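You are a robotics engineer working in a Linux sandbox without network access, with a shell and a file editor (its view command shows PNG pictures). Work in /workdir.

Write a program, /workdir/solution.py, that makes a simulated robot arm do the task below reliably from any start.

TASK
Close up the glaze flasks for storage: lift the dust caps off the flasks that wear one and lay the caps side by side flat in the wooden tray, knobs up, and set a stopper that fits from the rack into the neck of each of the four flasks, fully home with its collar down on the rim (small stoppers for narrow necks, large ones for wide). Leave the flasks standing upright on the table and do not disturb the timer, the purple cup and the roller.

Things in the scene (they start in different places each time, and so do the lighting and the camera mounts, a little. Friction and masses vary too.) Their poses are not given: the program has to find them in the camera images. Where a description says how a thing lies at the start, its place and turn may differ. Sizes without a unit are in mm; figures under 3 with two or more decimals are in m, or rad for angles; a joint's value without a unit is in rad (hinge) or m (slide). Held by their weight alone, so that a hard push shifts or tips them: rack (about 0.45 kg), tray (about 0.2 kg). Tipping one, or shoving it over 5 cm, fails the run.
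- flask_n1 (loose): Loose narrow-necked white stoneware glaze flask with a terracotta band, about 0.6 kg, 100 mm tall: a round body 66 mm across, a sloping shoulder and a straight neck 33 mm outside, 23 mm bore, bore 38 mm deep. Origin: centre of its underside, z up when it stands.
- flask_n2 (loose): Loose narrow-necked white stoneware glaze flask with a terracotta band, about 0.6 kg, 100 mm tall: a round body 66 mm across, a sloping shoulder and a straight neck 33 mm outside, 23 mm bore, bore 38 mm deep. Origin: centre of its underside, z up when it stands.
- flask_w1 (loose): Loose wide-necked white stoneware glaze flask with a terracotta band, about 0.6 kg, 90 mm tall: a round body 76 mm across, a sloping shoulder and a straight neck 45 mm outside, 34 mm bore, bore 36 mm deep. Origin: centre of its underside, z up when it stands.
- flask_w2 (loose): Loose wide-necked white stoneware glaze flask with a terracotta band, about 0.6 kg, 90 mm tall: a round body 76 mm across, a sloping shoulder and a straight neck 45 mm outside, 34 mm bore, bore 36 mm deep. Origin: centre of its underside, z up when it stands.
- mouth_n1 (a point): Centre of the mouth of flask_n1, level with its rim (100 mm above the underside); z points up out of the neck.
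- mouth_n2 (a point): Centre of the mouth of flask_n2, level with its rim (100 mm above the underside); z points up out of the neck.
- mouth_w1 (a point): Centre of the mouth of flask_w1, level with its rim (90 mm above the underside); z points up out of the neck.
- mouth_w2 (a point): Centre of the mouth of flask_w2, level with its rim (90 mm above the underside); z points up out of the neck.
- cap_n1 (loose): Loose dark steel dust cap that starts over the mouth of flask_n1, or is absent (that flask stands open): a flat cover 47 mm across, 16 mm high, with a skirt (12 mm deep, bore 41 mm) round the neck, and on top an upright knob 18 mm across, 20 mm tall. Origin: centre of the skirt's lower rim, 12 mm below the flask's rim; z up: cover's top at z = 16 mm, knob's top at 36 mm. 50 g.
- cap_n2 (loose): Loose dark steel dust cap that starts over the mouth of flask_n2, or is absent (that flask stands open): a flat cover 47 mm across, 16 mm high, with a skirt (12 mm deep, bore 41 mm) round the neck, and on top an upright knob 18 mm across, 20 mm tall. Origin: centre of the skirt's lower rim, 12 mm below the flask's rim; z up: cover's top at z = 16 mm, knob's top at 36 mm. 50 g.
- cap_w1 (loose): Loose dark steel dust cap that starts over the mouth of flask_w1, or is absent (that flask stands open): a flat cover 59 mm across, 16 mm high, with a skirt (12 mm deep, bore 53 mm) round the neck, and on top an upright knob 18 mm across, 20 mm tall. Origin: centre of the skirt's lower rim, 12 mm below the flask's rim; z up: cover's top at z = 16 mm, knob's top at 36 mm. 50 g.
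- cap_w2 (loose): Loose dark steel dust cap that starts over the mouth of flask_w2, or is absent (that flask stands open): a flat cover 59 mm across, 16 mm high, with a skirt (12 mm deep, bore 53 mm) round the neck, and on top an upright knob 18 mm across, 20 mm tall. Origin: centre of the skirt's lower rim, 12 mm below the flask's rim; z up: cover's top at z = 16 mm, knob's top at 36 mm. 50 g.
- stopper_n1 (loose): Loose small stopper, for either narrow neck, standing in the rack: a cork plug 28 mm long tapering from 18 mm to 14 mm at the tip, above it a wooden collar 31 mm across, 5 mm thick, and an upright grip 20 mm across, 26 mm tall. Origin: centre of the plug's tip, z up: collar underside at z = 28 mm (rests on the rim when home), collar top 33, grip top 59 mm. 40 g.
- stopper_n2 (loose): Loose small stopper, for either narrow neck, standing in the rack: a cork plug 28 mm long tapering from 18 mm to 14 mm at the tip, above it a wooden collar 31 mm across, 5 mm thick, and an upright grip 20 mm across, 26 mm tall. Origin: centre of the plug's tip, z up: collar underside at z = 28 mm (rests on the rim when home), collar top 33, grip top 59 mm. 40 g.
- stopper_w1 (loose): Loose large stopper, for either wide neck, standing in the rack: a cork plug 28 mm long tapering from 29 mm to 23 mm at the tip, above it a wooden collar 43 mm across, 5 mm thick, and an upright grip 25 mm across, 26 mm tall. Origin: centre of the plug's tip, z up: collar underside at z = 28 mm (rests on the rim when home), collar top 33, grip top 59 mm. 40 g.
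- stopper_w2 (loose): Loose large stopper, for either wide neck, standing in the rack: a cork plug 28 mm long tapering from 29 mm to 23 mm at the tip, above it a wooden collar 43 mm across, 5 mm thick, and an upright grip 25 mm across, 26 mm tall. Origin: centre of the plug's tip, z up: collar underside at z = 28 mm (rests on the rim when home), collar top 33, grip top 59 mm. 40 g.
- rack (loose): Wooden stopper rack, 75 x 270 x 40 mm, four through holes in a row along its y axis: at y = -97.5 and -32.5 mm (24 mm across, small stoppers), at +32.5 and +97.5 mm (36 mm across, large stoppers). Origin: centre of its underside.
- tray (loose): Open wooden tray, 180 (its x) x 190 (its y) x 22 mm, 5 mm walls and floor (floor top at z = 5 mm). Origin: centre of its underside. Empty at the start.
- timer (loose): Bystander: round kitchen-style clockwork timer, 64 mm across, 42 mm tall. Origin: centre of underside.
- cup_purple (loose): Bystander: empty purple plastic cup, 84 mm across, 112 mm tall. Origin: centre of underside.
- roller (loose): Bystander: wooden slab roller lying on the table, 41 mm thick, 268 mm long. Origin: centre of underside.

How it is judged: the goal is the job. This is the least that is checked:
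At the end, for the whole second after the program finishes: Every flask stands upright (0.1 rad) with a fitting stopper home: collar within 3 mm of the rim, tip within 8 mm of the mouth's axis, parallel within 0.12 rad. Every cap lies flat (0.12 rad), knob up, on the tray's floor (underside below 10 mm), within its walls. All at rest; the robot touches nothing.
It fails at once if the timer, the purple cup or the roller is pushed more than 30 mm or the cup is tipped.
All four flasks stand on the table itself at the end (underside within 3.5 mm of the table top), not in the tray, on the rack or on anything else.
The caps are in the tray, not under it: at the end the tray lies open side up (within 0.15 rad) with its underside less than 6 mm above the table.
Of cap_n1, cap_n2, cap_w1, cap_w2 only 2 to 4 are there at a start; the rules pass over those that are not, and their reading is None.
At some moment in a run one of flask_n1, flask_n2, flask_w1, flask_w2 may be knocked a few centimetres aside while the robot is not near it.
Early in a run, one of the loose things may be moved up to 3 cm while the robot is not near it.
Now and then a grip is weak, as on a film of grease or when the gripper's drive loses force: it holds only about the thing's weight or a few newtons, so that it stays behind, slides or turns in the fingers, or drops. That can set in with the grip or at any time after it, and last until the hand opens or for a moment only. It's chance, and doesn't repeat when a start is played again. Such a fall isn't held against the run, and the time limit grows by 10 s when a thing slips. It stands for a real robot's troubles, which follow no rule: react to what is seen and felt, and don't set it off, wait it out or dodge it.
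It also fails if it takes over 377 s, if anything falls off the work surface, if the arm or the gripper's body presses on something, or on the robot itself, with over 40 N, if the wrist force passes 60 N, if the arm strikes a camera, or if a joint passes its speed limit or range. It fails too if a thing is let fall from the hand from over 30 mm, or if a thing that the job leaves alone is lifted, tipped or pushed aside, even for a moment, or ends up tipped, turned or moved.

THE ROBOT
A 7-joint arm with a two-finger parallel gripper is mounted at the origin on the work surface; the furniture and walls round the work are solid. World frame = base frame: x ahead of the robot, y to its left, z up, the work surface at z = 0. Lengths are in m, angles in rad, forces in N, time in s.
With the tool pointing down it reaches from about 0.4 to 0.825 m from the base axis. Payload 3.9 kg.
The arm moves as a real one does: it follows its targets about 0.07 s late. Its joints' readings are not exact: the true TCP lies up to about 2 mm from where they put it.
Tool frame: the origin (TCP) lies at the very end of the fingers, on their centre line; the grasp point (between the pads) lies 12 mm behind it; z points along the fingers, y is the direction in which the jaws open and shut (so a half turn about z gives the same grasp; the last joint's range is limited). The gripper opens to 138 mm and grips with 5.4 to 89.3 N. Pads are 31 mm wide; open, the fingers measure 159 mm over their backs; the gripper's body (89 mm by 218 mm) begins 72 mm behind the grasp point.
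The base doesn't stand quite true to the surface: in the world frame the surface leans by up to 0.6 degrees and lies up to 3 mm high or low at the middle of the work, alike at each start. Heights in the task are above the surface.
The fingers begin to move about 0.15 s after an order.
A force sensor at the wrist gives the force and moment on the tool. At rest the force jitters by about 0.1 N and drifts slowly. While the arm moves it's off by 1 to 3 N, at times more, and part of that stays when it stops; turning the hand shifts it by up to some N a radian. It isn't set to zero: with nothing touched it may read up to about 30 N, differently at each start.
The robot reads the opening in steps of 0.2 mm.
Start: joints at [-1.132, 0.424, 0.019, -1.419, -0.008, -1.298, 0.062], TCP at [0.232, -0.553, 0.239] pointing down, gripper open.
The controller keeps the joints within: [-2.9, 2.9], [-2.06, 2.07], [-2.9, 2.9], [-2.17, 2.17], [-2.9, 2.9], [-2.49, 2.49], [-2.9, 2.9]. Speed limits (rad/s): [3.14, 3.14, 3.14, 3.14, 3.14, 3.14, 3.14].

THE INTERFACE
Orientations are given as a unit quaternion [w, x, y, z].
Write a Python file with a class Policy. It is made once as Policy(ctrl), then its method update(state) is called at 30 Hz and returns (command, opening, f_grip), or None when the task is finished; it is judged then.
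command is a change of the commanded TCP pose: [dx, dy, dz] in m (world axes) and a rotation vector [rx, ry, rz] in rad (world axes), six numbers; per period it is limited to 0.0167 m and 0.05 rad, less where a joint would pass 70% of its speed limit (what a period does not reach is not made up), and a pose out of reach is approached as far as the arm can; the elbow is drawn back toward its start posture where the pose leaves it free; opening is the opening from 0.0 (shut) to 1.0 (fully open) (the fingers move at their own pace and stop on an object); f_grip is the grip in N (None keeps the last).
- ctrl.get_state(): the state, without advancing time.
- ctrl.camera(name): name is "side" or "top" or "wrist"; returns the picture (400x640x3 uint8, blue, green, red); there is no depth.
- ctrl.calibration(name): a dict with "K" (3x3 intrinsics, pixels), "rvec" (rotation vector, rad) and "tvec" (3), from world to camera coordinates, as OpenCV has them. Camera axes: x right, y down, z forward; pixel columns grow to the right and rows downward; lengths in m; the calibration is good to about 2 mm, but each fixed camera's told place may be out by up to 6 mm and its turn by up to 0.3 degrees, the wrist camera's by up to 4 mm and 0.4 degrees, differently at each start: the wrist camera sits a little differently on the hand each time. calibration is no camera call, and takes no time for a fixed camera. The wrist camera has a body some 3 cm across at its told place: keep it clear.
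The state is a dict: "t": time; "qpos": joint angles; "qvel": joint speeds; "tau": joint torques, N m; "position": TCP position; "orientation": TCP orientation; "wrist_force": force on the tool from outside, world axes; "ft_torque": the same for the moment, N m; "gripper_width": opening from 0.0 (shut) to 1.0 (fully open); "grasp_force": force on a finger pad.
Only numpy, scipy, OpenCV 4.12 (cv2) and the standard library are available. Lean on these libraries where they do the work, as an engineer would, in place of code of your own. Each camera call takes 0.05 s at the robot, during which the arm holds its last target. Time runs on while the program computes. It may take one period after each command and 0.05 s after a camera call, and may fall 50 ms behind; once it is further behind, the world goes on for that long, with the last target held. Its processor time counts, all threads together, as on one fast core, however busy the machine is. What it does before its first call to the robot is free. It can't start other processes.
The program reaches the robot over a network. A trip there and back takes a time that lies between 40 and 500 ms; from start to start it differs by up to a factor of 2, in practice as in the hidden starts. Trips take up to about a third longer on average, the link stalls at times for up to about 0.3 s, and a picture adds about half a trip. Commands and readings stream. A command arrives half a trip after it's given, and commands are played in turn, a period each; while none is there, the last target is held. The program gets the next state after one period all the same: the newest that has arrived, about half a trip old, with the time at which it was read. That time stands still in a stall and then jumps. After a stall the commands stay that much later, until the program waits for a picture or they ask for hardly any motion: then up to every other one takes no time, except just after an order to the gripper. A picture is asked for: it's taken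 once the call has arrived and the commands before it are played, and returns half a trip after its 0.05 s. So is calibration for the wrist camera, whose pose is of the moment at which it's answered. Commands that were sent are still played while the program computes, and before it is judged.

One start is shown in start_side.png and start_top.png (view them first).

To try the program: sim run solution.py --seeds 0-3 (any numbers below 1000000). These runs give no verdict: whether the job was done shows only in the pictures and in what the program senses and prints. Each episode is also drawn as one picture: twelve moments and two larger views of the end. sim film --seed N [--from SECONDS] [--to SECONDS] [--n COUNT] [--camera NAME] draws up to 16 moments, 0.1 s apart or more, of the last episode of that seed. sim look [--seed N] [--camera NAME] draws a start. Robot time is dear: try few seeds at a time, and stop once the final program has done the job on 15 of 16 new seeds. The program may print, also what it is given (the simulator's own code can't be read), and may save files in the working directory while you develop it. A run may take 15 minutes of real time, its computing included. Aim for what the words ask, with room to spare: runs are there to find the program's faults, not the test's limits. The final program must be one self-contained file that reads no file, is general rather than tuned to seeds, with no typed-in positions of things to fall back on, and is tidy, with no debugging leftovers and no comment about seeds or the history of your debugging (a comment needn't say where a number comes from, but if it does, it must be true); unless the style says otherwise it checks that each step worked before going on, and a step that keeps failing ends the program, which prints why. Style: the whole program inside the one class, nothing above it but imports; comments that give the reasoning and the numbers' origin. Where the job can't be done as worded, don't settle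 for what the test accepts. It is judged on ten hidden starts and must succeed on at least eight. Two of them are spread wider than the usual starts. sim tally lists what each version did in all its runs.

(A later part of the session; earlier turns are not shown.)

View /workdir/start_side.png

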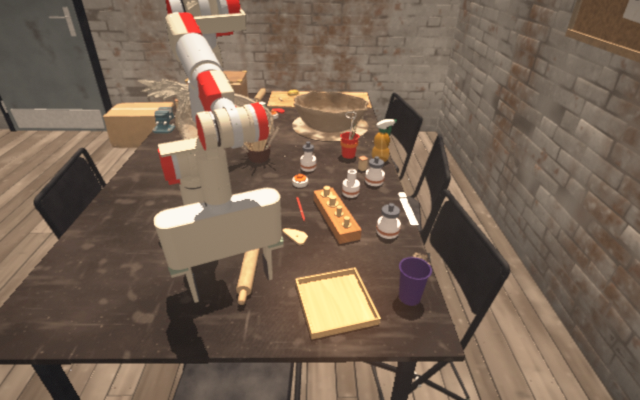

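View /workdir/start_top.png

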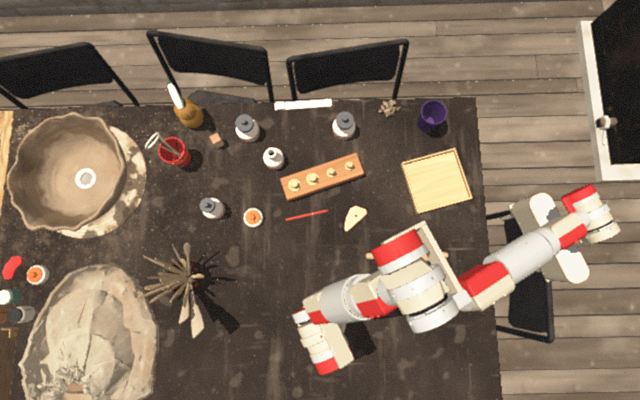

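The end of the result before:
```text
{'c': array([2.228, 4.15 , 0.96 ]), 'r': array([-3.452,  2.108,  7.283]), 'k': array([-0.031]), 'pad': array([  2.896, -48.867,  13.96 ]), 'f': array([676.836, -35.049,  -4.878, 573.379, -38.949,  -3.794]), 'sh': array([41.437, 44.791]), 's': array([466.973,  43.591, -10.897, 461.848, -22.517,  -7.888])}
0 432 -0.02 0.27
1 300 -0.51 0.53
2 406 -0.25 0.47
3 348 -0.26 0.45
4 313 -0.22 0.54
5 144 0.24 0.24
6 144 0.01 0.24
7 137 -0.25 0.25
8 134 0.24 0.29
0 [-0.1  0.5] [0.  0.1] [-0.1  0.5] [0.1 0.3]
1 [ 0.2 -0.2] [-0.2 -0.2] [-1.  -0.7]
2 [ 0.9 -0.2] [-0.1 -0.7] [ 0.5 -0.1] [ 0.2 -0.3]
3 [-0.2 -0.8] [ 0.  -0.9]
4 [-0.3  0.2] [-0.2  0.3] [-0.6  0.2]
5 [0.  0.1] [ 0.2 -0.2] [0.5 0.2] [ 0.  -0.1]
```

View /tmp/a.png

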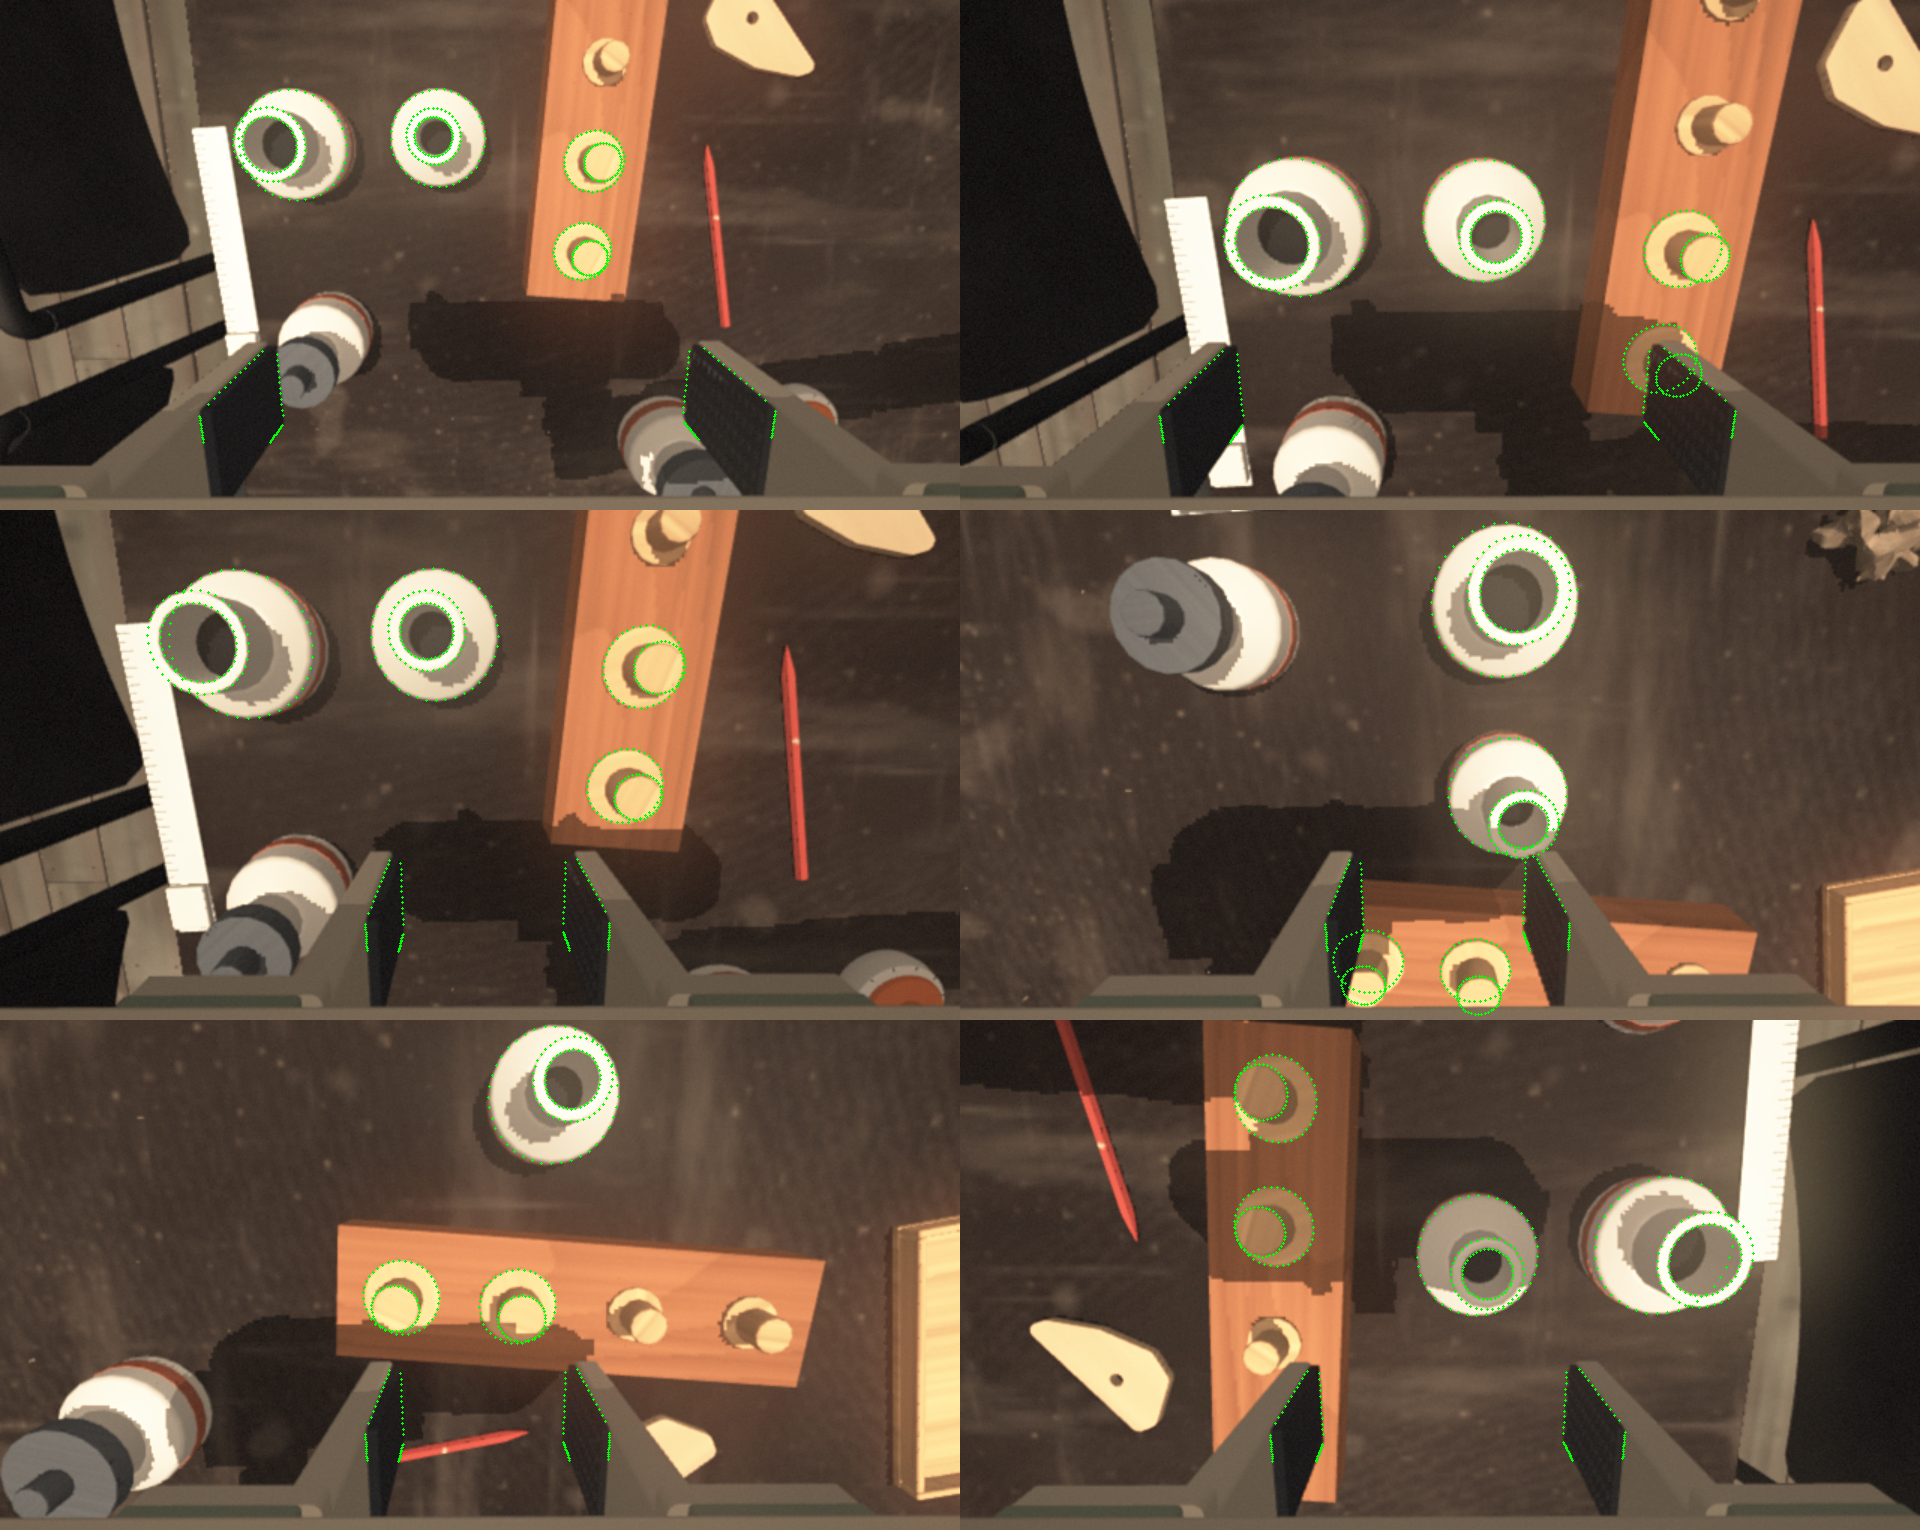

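```bash
cd /workdir; cat > solution.py <<'E'
from types import SimpleNamespace as Record

import cv2
import numpy as np
from scipy.ndimage import maximum_filter
from scipy.spatial.transform import Rotation


class Policy:
    """Uncaps four glaze flasks, lays the caps in the tray and stoppers the flasks.

    The job is a generator that yields one command per period. Lengths are in mm
    throughout; only update() and the readers of the robot's data convert to and from m.
    """

    FLASK = {"narrow": Record(height=100, body=33, neck=16.5, bore=11.5, depth=38, shoulder=46),
             "wide": Record(height=90, body=38, neck=22.5, bore=17, depth=36, shoulder=42)}
    CAP = {"narrow": Record(cover=23.5, skirt=20.5), "wide": Record(cover=29.5, skirt=26.5)}
    STOPPER = {"narrow": Record(tip=7, plug=9, collar=15.5, grip=10),
               "wide": Record(tip=11.5, plug=14.5, collar=21.5, grip=12.5)}
    HOLES = (("narrow", -97.5), ("narrow", -32.5), ("wide", 32.5), ("wide", 97.5))
    STROKE = 138
    HOLD_AT = {"cap": 21, "stopper": 40}
    TRAVEL = 190
    SURVEY = 270
    GRIP = 20
    SEEN = 0.3
    TRIES = 4
    UP = np.array([0.0, 0.0, 1.0])
    ON_TABLE = (20, 20, 0, 0, 0, 0)
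    ON_TABLE_TURNED = (20, 20, 0, 0, 0, 0.2)

    def __init__(self, ctrl):
        self.ctrl = ctrl
        self.shapes = self.make_shapes()
        self.plane = np.zeros(3)
        self.opening = self.STROKE
        self.flasks, self.laid = [], []
        self.held = self.let_go_at = None
        self.read(ctrl.get_state())
        self.job = self.run()

    def update(self, state):
        self.read(state)
        try:
            step = next(self.job)
        except StopIteration:
            return None
        except RuntimeError as reason:
            self.say(f"giving up: {reason}")
            return None
        return np.r_[step[:3] / 1000, step[3:]], self.opening / self.STROKE, self.GRIP

    def read(self, state):
        self.state = state
        self.time = state["t"]
        self.tcp = 1000 * np.asarray(state["position"])
        self.turn = Rotation.from_quat(state["orientation"], scalar_first=True).as_matrix()
        self.force = np.asarray(state["wrist_force"])
        self.width = self.STROKE * state["gripper_width"]
        if self.held and self.let_go_at is None and self.width < 8:
            self.let_go_at = self.tcp

    def say(self, text):
        print(f"{self.time:6.1f} s  {text}")

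    # ------------------------------------------------------------------ shapes

    def make_shapes(self):
        shapes = {}
        for size, f in self.FLASK.items():
            c, s = self.CAP[size], self.STOPPER[size]
            floor = f.height - f.depth
            flask = np.array([(0, 0), (f.body, 0), (f.body, f.shoulder), (f.neck, floor + 4),
                              (f.neck, f.height), (f.bore, f.height), (f.bore, floor), (0, floor)])
            cap = np.array([(c.skirt, 0), (c.cover, 0), (c.cover, 16), (9, 16), (9, 36), (0, 36),
                            (0, 12), (c.skirt, 12)])
            head = np.array([(0, 28), (s.collar, 28), (s.collar, 33), (s.grip, 33), (s.grip, 59), (0, 59)])
            stopper = np.vstack([[(0, 0), (s.tip, 0), (s.plug, 28)], head[1:]])
            for name, profiles in dict(
                    open=[flask], capped=[flask, cap + (0, f.height - 12)],
                    closed=[flask, head + (0, f.height - 28)],
                    cap=[cap], stopper=[stopper], head=[head]).items():
                shapes[name, size] = self.lathe(profiles)
        shapes["cup"] = self.lathe([np.array([(39, 111), (42, 111), (42, 112), (39, 112)])])
        shapes["tray"] = self.wire(self.rectangle(90, 95, 22), self.rectangle(85, 90, 22))
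        shapes["rack"] = self.wire(self.rectangle(37.5, 135, 40))
        return shapes

    @staticmethod
    def rectangle(x, y, z):
        return [(x, y, z), (-x, y, z), (-x, -y, z), (x, -y, z), (x, y, z)]

    @staticmethod
    def wire(*paths, pitch=5):
        """A shape made of straight edges that nothing of its own hides."""
        points, tangents = [], []
        for path in paths:
            for a, b in zip(np.array(path[:-1], float), np.array(path[1:], float)):
                length = np.linalg.norm(b - a)
                line = np.linspace(a, b, int(length / pitch) + 3)[1:-1]
                points.append(line)
                tangents.append(np.tile((b - a) / length, (len(line), 1)))
        return Record(points=np.vstack(points), tangents=np.vstack(tangents), solid=None)

    @staticmethod
    def lathe(profiles):
        """A turned shape, from closed (radius, height) profiles."""
        points, tangents, sides = [], [], []
        solid = np.zeros((600, 200), np.uint8)
        for profile in profiles:
            cv2.fillPoly(solid, [np.int32(np.round(4 * profile)) + (0, 8)], 1)
            for (r, z), (r1, z1) in zip(profile, np.roll(profile, -1, axis=0)):
                if r > 0:
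                    angle = np.linspace(0, 2 * np.pi, int(12 + 1.5 * r), endpoint=False)
                    cos, sin = np.cos(angle), np.sin(angle)
                    points.append(np.c_[r * cos, r * sin, z + 0 * cos])
                    tangents.append(np.c_[-sin, cos, 0 * cos])
                    if z1 > z + 3:
                        sides.append((r, z, (r1 - r) / (z1 - z), z1 - z))
        return Record(points=np.vstack(points), tangents=np.vstack(tangents), sides=sides,
                      solid=cv2.erode(solid, np.ones((3, 3))))

    def outline(self, shape, origin, turn, eye):
        """Points and tangents of the edges seen from eye, in world axes, relative to origin."""
        points, tangents = shape.points, shape.tangents
        if shape.solid is not None:
            eye = (eye - origin) @ turn
            for r, z, slope, length in shape.sides:
                graze = (r + slope * (eye[2] - z)) / (np.hypot(*eye[:2]) + 1e-9)
                for sign in (-1, 1) if abs(graze) < 1 else ():
                    angle = np.arctan2(eye[1], eye[0]) + sign * np.arccos(graze)
                    out = np.array([np.cos(angle), np.sin(angle), 0])
                    along = slope * out + self.UP
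                    line = r * out + z * self.UP + np.arange(2, length, 4)[:, None] * along
                    points = np.vstack([points, line])
                    tangents = np.vstack([tangents, np.tile(along, (len(line), 1))])
            rays = (eye - points) / np.linalg.norm(eye - points, axis=1)[:, None]
            march = points[:, None] + rays[:, None] * np.r_[1, 2:110:2.5][:, None]
            rows = np.clip(4 * march[..., 2] + 8.5, 0, 599).astype(int)
            columns = np.clip(4 * np.hypot(march[..., 0], march[..., 1]) + 0.5, 0, 199).astype(int)
            clear = ~shape.solid[rows, columns].any(axis=1)
            points, tangents = points[clear], tangents[clear]
        return points @ turn.T, tangents @ turn.T

    def hand_boxes(self, width):
        """(low corner, high corner) in the tool frame of both fingers and the body."""
        inner, outer = width / 2, width / 2 + 11
        return np.array([[(-15.5, inner, -84), (15.5, outer, 0)], [(-15.5, -outer, -84), (15.5, -inner, 0)],
                         [(-44.5, -109, -200), (44.5, 109, -84)]])

    @staticmethod
    def box_points(box, count=2):
        return np.stack(np.meshgrid(*np.linspace(*box, count).T), axis=-1).reshape(-1, 3)

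    # ------------------------------------------------------------------ seeing

    @staticmethod
    def camera_of(calibration):
        axes = cv2.Rodrigues(np.asarray(calibration["rvec"], float))[0].T
        return Record(K=np.asarray(calibration["K"]), axes=axes,
                      eye=-1000 * axes @ np.ravel(calibration["tvec"]))

    @staticmethod
    def project(camera, points):
        seen = (points - camera.eye) @ (camera.axes @ camera.K.T)
        return seen[..., :2] / np.maximum(seen[..., 2:], 1)

    def normals(self, camera, points, tangents):
        pixels = self.project(camera, points)
        along = self.project(camera, points + 0.1 * tangents) - pixels
        return pixels, along[:, ::-1] * (1, -1) / (np.linalg.norm(along, axis=1)[:, None] + 1e-9)

    @staticmethod
    def sample(image, pixels):
        return cv2.remap(image, np.float32(pixels), None, cv2.INTER_LINEAR)

    def blot(self, mask, camera, points, margin):
        hull = cv2.convexHull(np.int32(self.project(camera, points)))
        cv2.fillConvexPoly(mask, hull, 0)
        cv2.polylines(mask, [hull], True, 0, 2 * margin)

    def make_view(self, picture, tcp, turn, width):
        image = cv2.GaussianBlur(np.float32(picture), None, 0.7)
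        log = cv2.log(image + 25)
        gx, gy = (cv2.Sobel(log, cv2.CV_32F, *order, scale=1 / 8) for order in ((1, 0), (0, 1)))
        total = np.ones((1, 3), np.float32)
        xx, yy, xy = (cv2.transform(product, total) for product in (gx * gx, gy * gy, gx * gy))
        field = np.dstack([xx - yy, 2 * xy]) / (xx + yy + 0.05 ** 2)[..., None]
        view = Record(image=image, field=field, K=self.mount.K, tcp=tcp, turn=turn, width=width)
        return self.place_view(view)

    def place_view(self, view):
        view.axes, view.eye = view.turn @ self.mount.axes, view.tcp + view.turn @ self.mount.eye
        view.mask = np.ones(view.image.shape[:2], np.float32)
        for finger in self.hand_boxes(view.width)[:2]:
            self.blot(view.mask, self.mount, self.box_points(finger), 2)
        view.mask[325:] = 0
        for side in (-1, 1):
            carrier = [(-20, side * view.width / 2, -90), (17, side * (view.width / 2 + 55), -78)]
            self.blot(view.mask, self.mount, self.box_points(carrier), 2)
        return view

    def in_tool_frame(self, view):
        return Record(**{**vars(view), "axes": self.mount.axes, "eye": self.mount.eye})

    def rate(self, view, shape, origin, turn):
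        """How well the picture bears out a pose: 1 if every edge is there, about 0 for clutter."""
        points, tangents = self.outline(shape, origin, turn, view.eye)
        pixels, normal = self.normals(view, origin + points, tangents)
        visible = self.sample(view.mask, pixels[None])[0]
        doubled = np.c_[normal[:, 0] ** 2 - normal[:, 1] ** 2, 2 * normal[:, 0] * normal[:, 1]]
        match = np.sum(self.sample(view.field, pixels[None])[0] * doubled, axis=1)
        return visible @ match / max(visible.sum(), 0.6 * len(visible), 1)

    def fit(self, views, shape, origin, turn, leeway, reaches=(4, 3, 2, 2, 1.5, 1.5)):
        """Pulls a pose onto the nearest edges."""
        leeway = np.array(leeway, float)
        moved = np.zeros(6)
        for reach in reaches:
            rows, gaps = [], []
            offsets = np.arange(-reach - 1, reach + 1.1, 0.5)
            for view in views:
                points, tangents = self.outline(shape, origin, turn, view.eye)
                pixels, normal = self.normals(view, origin + points, tangents)
                profile = self.sample(view.image, pixels[:, None] + normal[:, None] * offsets[:, None])
                step = np.linalg.norm(profile[:, 2:] - profile[:, :-2], axis=2)
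                step /= profile.mean(axis=(1, 2))[:, None] + 25
                middle = step[:, 1:-1]
                peaks = middle * (middle >= step[:, :-2]) * (middle > step[:, 2:]) * (middle > 0.05)
                best = np.argmax(np.sqrt(peaks) * np.exp(-0.5 * (offsets[2:-2] / reach) ** 2), axis=1)
                each = np.arange(len(best))
                a, b, c = (step[each, best + k] for k in range(3))
                good = (peaks[each, best] > 0) & (self.sample(view.mask, pixels[None])[0] > 0.99)
                gaps.append((offsets[2 + best] + 0.25 * (c - a) / np.maximum(2 * b - a - c, 1e-6))[good])
                nudges = [axis + 0 * points for axis in np.eye(3)] + [np.cross(axis, points) for axis in np.eye(3)]
                shifts = (self.project(view, origin + points + 1e-3 * np.array(nudges)) - pixels) / 1e-3
                rows.append(np.sum(shifts * normal, axis=2).T[good] * leeway)
            rows, gaps, change = np.vstack(rows), np.concatenate(gaps), np.zeros(6)
            for _ in range(4):
                weighted = rows.T / (1 + ((gaps - rows @ change) / (0.35 * reach)) ** 2)
                change = np.linalg.solve(weighted @ rows + np.eye(6), weighted @ gaps - moved)
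            moved += change
            origin = origin + (change * leeway)[:3]
            turn = Rotation.from_rotvec((change * leeway)[3:]).as_matrix() @ turn
        return Record(origin=origin, turn=turn,
                      score=np.mean([self.rate(view, shape, origin, turn) for view in views]))

    def locate(self, view, shape, origins, turns=(np.eye(3),), leeway=ON_TABLE):
        """Tries every origin with every turn, and fits the three most promising poses."""
        field = cv2.GaussianBlur(view.field * view.mask[..., None], None, 1.0)
        tried = []
        for turn in turns:
            centre = origins.mean(axis=0)
            points, tangents = self.outline(shape, centre, turn, view.eye)
            points, tangents = points[::2], tangents[::2]
            nx, ny = self.normals(view, centre + points, tangents)[1].T
            found = self.sample(field, self.project(view, origins[:, None] + points))
            scores = found.reshape(len(origins), -1) @ np.c_[nx * nx - ny * ny, 2 * nx * ny].ravel() / len(nx)
            for _ in range(2):
                best = np.argmax(scores)
                tried.append((scores[best], origins[best], turn))
                scores[np.linalg.norm(origins - origins[best], axis=1) < 6] = -1
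        tried.sort(key=lambda pose: -pose[0])
        return max((self.fit([view], shape, origin, turn, leeway) for _, origin, turn in tried[:3]),
                   key=lambda pose: pose.score)

    def on_table(self, xy, height=0):
        xy = np.asarray(xy, float)[..., :2]
        return np.concatenate([xy, (self.plane[0] + xy @ self.plane[1:] + height)[..., None]], axis=-1)

    def around(self, centre, radius, height=0, pitch=2.5, avoid=()):
        """A disc of trial origins at a height over the table, kept 30 mm from those in avoid."""
        line = np.arange(-(radius // pitch), radius // pitch + 1) * pitch
        grid = np.stack(np.meshgrid(line, line), axis=-1).reshape(-1, 2)
        grid = centre[:2] + grid[np.hypot(*grid.T) <= radius]
        keep = np.ones(len(grid), bool)
        for other in avoid:
            keep &= np.linalg.norm(grid - other[:2], axis=1) > 30
        return self.on_table(grid[keep] if keep.any() else grid, height)

    @staticmethod
    def about(axis, angle):
        return Rotation.from_euler(axis, angle).as_matrix()

    def in_sight(self, view, point, radius):
        ring = point + radius * np.array([(1, 0, 0), (-1, 0, 0), (0, 1, 0), (0, -1, 0), (0, 0, 0)])
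        return self.sample(view.mask, self.project(view, ring)[None]).min() > 0.99

    def calibrate_mount(self, views):
        y = views[0].width / 2
        pads = self.wire(*[path for s in (-1, 1) for path in (
            [(14, s * (y + 2.9), 0), (14, s * (y + 2.9), -49), (4, s * (y + 2.9), -49)],
            [(14, s * y, 0), (-14, s * y, 0), (-14, s * y, -15)])], pitch=1.5)
        mean = self.make_view(np.mean([view.image for view in views], axis=0), np.zeros(3), np.eye(3), 2 * y)
        mean.mask[:] = 1
        pose = self.locate(mean, pads, self.box_points([(-6, -6, -5), (6, 6, 5)], 11), leeway=(4, 4, 4, 0, 0, 0.007))
        if pose.score < self.SEEN:
            raise RuntimeError("the wrist camera does not show the finger pads")
        self.mount.axes = pose.turn.T @ self.mount.axes
        self.mount.eye = pose.turn.T @ (self.mount.eye - pose.origin)
        for view in views:
            self.place_view(view)

    def read_top_picture(self, picture, camera):
        """Rough places of tray, rack and cup, and likely places of flasks, best first."""
        cell = 4
        grid = np.dstack(np.meshgrid(np.arange(0, 950, cell), np.arange(-800, 800, cell)))
        reachable = (np.abs(np.linalg.norm(grid, axis=2) - 600) < 270) & (grid[..., 0] > 150)

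        def plan(height):
            flat = self.sample(picture, self.project(camera, self.on_table(grid, height)))
            return cv2.split(np.log(np.float32(flat) + 10))

        x, y = np.meshgrid(*2 * [np.arange(-40, 41) * cell])

        def stand_out(feature, distance, rim=14):
            inside, outside = distance <= 0, (distance > 3) & (distance <= rim)
            kernel = inside / inside.sum() - outside / outside.sum()
            return np.where(reachable, cv2.filter2D(feature, -1, np.float32(kernel)), -1)

        def oblong(feature, half_x, half_y):
            found = []
            for angle in np.radians(np.arange(-90, 90, 5)):
                u, v = x * np.cos(angle) + y * np.sin(angle), y * np.cos(angle) - x * np.sin(angle)
                scores = stand_out(feature, np.maximum(abs(u) - half_x, abs(v) - half_y))
                found.append(Record(score=scores.max(), turn=self.about("z", angle),
                                    origin=self.on_table(grid.reshape(-1, 2)[scores.argmax()])))
            return max(found, key=lambda pose: pose.score)

        self.tray = oblong(plan(20)[1], 90, 95)
        blue, green, red = plan(40)
        self.rack = oblong(np.minimum(red - green, green - blue), 37.5, 135)
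        blue, green, red = plan(80)
        scores = stand_out(np.minimum(red, blue) - green, np.hypot(x, y) - 40)
        self.cup = self.on_table(grid.reshape(-1, 2)[scores.argmax()])
        scores = stand_out(plan(55)[0], np.hypot(x, y) - 35)
        peaks = (scores == maximum_filter(scores, 13)) & (scores > 0.3)
        spots = self.on_table(grid[peaks][np.argsort(-scores[peaks])])
        return [spot for spot in spots
                if np.any(np.abs((spot - self.tray.origin) @ self.tray.turn)[:2] > (100, 105))
                and np.any(np.abs((spot - self.rack.origin) @ self.rack.turn)[:2] > (45, 145))][:10]

    def see_flask(self, view, near, radius, sizes, others):
        """The flask that best explains the picture near a place, with its size and state."""
        origins = self.around(near, radius, avoid=[other.origin for other in others])
        found = []
        for size in sizes:
            for state in ("open", "capped", "closed"):
                pose = self.locate(view, self.shapes[state, size], origins)
                found.append(Record(size=size, state=state, **vars(pose)))
        return max(found, key=lambda flask: flask.score)

    def see_oblong(self, view, name, last, turns):
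        pose = self.locate(view, self.shapes[name], self.around(last.origin, 45, pitch=3),
                           [self.about("z", np.radians(angle)) @ last.turn for angle in turns], self.ON_TABLE_TURNED)
        return pose
E
cat > dev/off.py <<'E'
import sys,pickle,time,cv2,numpy as np
sys.path.insert(0,'/workdir')
from solution import *
np.set_printoptions(precision=2,suppress=True,linewidth=170)
def mk(cal,st):
    P=Policy.__new__(Policy); P.shapes=P.make_shapes(); P.plane=np.zeros(3); P.held=None; P.flasks=[];P.laid=[]; P.read(st)
    c=P.camera_of(cal); P.mount=Record(K=c.K,axes=P.turn.T@c.axes,eye=P.turn.T@(c.eye-P.tcp)); return P
def draw(P,view,items,S=1.5):
    z=cv2.resize(np.uint8(view.image*(0.6+.4*view.mask[...,None])),None,fx=S,fy=S)
    for sh,o,t in items:
        pts,_=P.outline(P.shapes[sh],o,t,view.eye)
        for u in P.project(view,o+pts): cv2.circle(z,tuple(np.int32((u+.5)*S*8-4)),6,(0,255,0),-1,cv2.LINE_AA,3)
    return z[:int(335*S)]
def sheet(O,path='/tmp/a.png',n=2):
    O=list(O)+[O[0]*0]*(-len(O)%n)
    cv2.imwrite(path,np.vstack([np.hstack(O[i:i+n]) for i in range(0,len(O),n)]))
E
cat > /tmp/t.py <<'E'
sys=__import__('sys');sys.path.insert(0,'/workdir/dev')
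from off import *
rec,log,st0=pickle.load(open('data/p2.pkl','rb'))
P=mk(rec[0][2],st0); V=[]
for r in rec:
    P.read(r[3]); V.append(P.make_view(r[1],P.tcp,P.turn,P.width))
e0=P.mount.eye.copy();t=time.time();P.calibrate_mount(V[:2]);print(P.mount.eye-e0,time.time()-t)
for v in V:P.place_view(v)
import glob
r1=pickle.load(open(glob.glob('data/p1*')[0],'rb'))[0]
t=time.time();sp=P.read_top_picture(r1[0][1],P.camera_of(r1[0][2]));print(time.time()-t,P.tray,P.rack,P.cup,np.array(sp))
O=[];Z=(20,20,20,0,0,0)
for vi in (0,1,2,3,4,5,6,8):
    v=V[vi];it=[];print('view',vi)
    for s in sp:
        if P.in_sight(v,s+[0,0,70],20):
            t=time.time();og=P.around(s,45)
            R=[(k,P.locate(v,P.shapes[k],og)) for k in [(a,b) for b in P.FLASK for a in ('open','capped','closed')]]
            k,p=max(R,key=lambda r:r[1].score);p2=P.fit([v],P.shapes[k],p.origin,p.turn,Z)
            print(s,np.array([r[1].score for r in R]),k,p.origin,p2.origin,round(p2.score,2),round(time.time()-t,2));it.append((k,p2.origin,p2.turn))
    rk=P.see_oblong(v,'rack',P.rack,range(-9,10,3));rk=P.fit([v],P.shapes['rack'],rk.origin,rk.turn,(20,20,20,0,0,.2));print('rack',rk.origin,rk.score);it.append(('rack',rk.origin,rk.turn))
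    for sz,y in P.HOLES:
        s=P.rack.origin+P.rack.turn@[0,y,0]
        if P.in_sight(v,s+[0,0,55],15):
            R=[(k,P.locate(v,P.shapes[k],P.around(s,20,12))) for k in [('head',b) for b in P.FLASK]]
            k,p=max(R,key=lambda r:r[1].score);p2=P.fit([v],P.shapes[k],p.origin,p.turn,Z)
            print('  ',np.array([r[1].score for r in R]),k,p.origin,p2.origin-[0,0,12],round(p2.score,2));it.append((k,p2.origin,p2.turn))
    O.append(draw(P,v,it))
sheet(O)
E
python3 /tmp/t.py
```

View /tmp/a.png

```text
[2.29 4.27 1.21] 0.03401350975036621
0.4909634590148926 namespace(score=np.float32(1.1240784), turn=array([[ 0.98, -0.17,  0.  ],
       [ 0.17,  0.98,  0.  ],
       [ 0.  ,  0.  ,  1.  ]]), origin=array([ 424., -356.,    0.])) namespace(score=np.float32(0.16143566), turn=array([[ 1.  ,  0.09,  0.  ],
       [-0.09,  1.  , -0.  ],
       [-0.  ,  0.  ,  1.  ]]), origin=array([452., -48.,   0.])) [ 704. -364.    0.] [[ 564.  -32.    0.]
 [ 660.  -28.    0.]
 [ 332. -112.    0.]
 [ 652.  116.    0.]
 [ 376.  216.    0.]
 [ 264.  200.    0.]
 [ 836.  140.    0.]
 [ 716.  120.    0.]
 [ 728.   40.    0.]
 [ 352. -720.    0.]]
view 0
[564. -32.   0.] [0.77 0.63 0.68 0.39 0.68 0.4 ] ('open', 'narrow') [574.72 -38.42   0.  ] [574.87 -38.62  -9.05] 0.79 0.2
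[660. -28.   0.] [0.54 0.44 0.56 0.82 0.44 0.61] ('open', 'wide') [676.65 -33.93   0.  ] [679.51 -34.28  -9.67] 0.86 0.24
[652. 116.   0.] [0.54 0.85 0.5  0.44 0.43 0.49] ('capped', 'narrow') [666.55 114.18   0.  ] [667.85 115.97  -5.64] 0.83 0.24
[836. 140.   0.] [0.24 0.32 0.21 0.24 0.16 0.24] ('capped', 'narrow') [861.98 114.17   0.  ] [863.16 114.8   -1.63] 0.32 0.24
[728.  40.   0.] [0.2  0.24 0.23 0.2  0.17 0.19] ('capped', 'narrow') [743.23  77.08   0.  ] [740.39  75.61   5.51] 0.23 0.23
rack [462.23 -55.48  -2.09] 0.9617390733874278
   [0.57 0.27] ('head', 'narrow') [459.29 -88.1   12.  ] [453.29 -92.45 -31.29] 0.71
   [0.52 0.75] ('head', 'wide') [463.92 -22.65  12.  ] [460.75 -22.43 -19.39] 0.8
   [0.46 0.75] ('head', 'wide') [469.58  42.55  12.  ] [466.5   44.97 -16.92] 0.79
view 1
[564. -32.   0.] [0.81 0.44 0.63 0.37 0.34 0.31] ('open', 'narrow') [573.97 -38.63   0.  ] [573.72 -38.11  -6.87] 0.84 0.22
[660. -28.   0.] [0.48 0.42 0.52 0.84 0.41 0.58] ('open', 'wide') [676.65 -34.41   0.  ] [678.21 -33.74  -7.18] 0.88 0.22
rack [461.75 -55.69  -2.86] 0.9472804032256055
   [0.65 0.21] ('head', 'narrow') [460.09 -87.98  12.  ] [446.99 -89.49 -27.78] 0.76
   [0.33 0.65] ('head', 'wide') [465.01 -22.39  12.  ] [456.18 -19.56 -19.5 ] 0.81
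view 2
[564. -32.   0.] [0.75 0.58 0.56 0.35 0.34 0.35] ('open', 'narrow') [575.14 -38.28   0.  ] [575.01 -38.33  -8.1 ] 0.8 0.25
[660. -28.   0.] [0.47 0.39 0.42 0.77 0.4  0.55] ('open', 'wide') [676.36 -33.51   0.  ] [679.59 -33.89  -7.58] 0.84 0.29
[728.  40.   0.] [0.24 0.18 0.23 0.21 0.16 0.18] ('open', 'narrow') [766.52  30.4    0.  ] [767.4   30.79  -1.32] 0.24 0.29
rack [461.15 -67.25  -3.18] 0.9052087470044583
   [0.45 0.65] ('head', 'wide') [464.13 -21.99  12.  ] [460.58 -22.09 -15.7 ] 0.82
   [0.4  0.68] ('head', 'wide') [469.35  43.12  12.  ] [465.7   45.92 -16.79] 0.81
view 3
[564. -32.   0.] [0.78 0.44 0.56 0.37 0.32 0.29] ('open', 'narrow') [573.34 -37.78   0.  ] [571.6  -39.03  -7.38] 0.84 0.28
[660. -28.   0.] [0.57 0.39 0.56 0.73 0.47 0.53] ('open', 'wide') [676.34 -33.81   0.  ] [676.17 -34.64  -8.67] 0.8 0.28
[652. 116.   0.] [0.45 0.73 0.44 0.36 0.33 0.32] ('capped', 'narrow') [664.8 114.6   0. ] [665.16 116.37  -6.66] 0.82 0.3
rack [461.77 -53.67   0.01] 0.4441783551950628
view 4
[564. -32.   0.] [0.82 0.47 0.57 0.39 0.48 0.37] ('open', 'narrow') [572.83 -37.56   0.  ] [573.7  -38.59  -7.94] 0.81 0.28
rack [460.47 -54.75  -2.5 ] 0.9662176460775117
   [0.61 0.31] ('head', 'narrow') [ 453.09 -151.4    12.  ] [ 449.2  -160.03  -17.14] 0.73
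   [0.56 0.22] ('head', 'narrow') [458.07 -86.8   12.  ] [453.04 -93.75 -22.63] 0.71
   [0.47 0.67] ('head', 'wide') [462.49 -22.1   12.  ] [459.99 -23.1  -14.56] 0.8
   [0.38 0.66] ('head', 'wide') [467.57  43.28  12.  ] [465.29  44.47 -14.58] 0.81
view 5
[564. -32.   0.] [0.82 0.42 0.64 0.36 0.33 0.31] ('open', 'narrow') [572.16 -38.51   0.  ] [572.54 -39.63  -6.52] 0.84 0.28
[660. -28.   0.] [0.44 0.35 0.41 0.74 0.36 0.5 ] ('open', 'wide') [673.97 -33.93   0.  ] [677.42 -35.43  -8.33] 0.84 0.29
[ 332. -112.    0.] [0.14 0.14 0.13 0.13 0.12 0.14] ('open', 'narrow') [ 341.15 -131.96    0.  ] [ 339.25 -133.26   -3.76] 0.13 0.3
[728.  40.   0.] [0.22 0.19 0.12 0.22 0.22 0.23] ('closed', 'wide') [768.5  36.9   0. ] [770.31  37.41  -2.58] 0.23 0.3
rack [459.91 -56.44  -2.34] 0.9304993342028355
   [0.54 0.27] ('head', 'narrow') [457.86 -88.29  12.  ] [451.57 -95.07 -22.56] 0.71
   [0.33 0.67] ('head', 'wide') [462.03 -23.16  12.  ] [459.15 -24.37 -13.71] 0.79
   [0.29 0.6 ] ('head', 'wide') [467.22  41.89  12.  ] [464.34  43.04 -15.06] 0.78
view 6
[564. -32.   0.] [0.7  0.36 0.52 0.38 0.3  0.27] ('open', 'narrow') [571.47 -36.51   0.  ] [575.61 -38.02  -7.75] 0.85 0.29
rack [460.72 -53.37  -2.89] 0.8282621181451839
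   [0.41 0.6 ] ('head', 'wide') [463.74 -21.39  12.  ] [463.53 -21.56 -12.34] 0.82
   [0.41 0.67] ('head', 'wide') [468.94  44.87  12.  ] [469.14  45.7  -12.56] 0.84
view 8
[564. -32.   0.] [0.68 0.47 0.6  0.44 0.32 0.24] ('open', 'narrow') [571.13 -37.15   0.  ] [574.78 -37.89  -6.27] 0.85 0.3
rack [460.17 -53.61  -2.79] 0.7832373290157172
   [0.3  0.52] ('head', 'wide') [462.82 -21.84  12.  ] [462.93 -21.52 -12.08] 0.84
   [0.39 0.62] ('head', 'wide') [468.36  44.62  12.  ] [468.67  46.19 -11.78] 0.82
```

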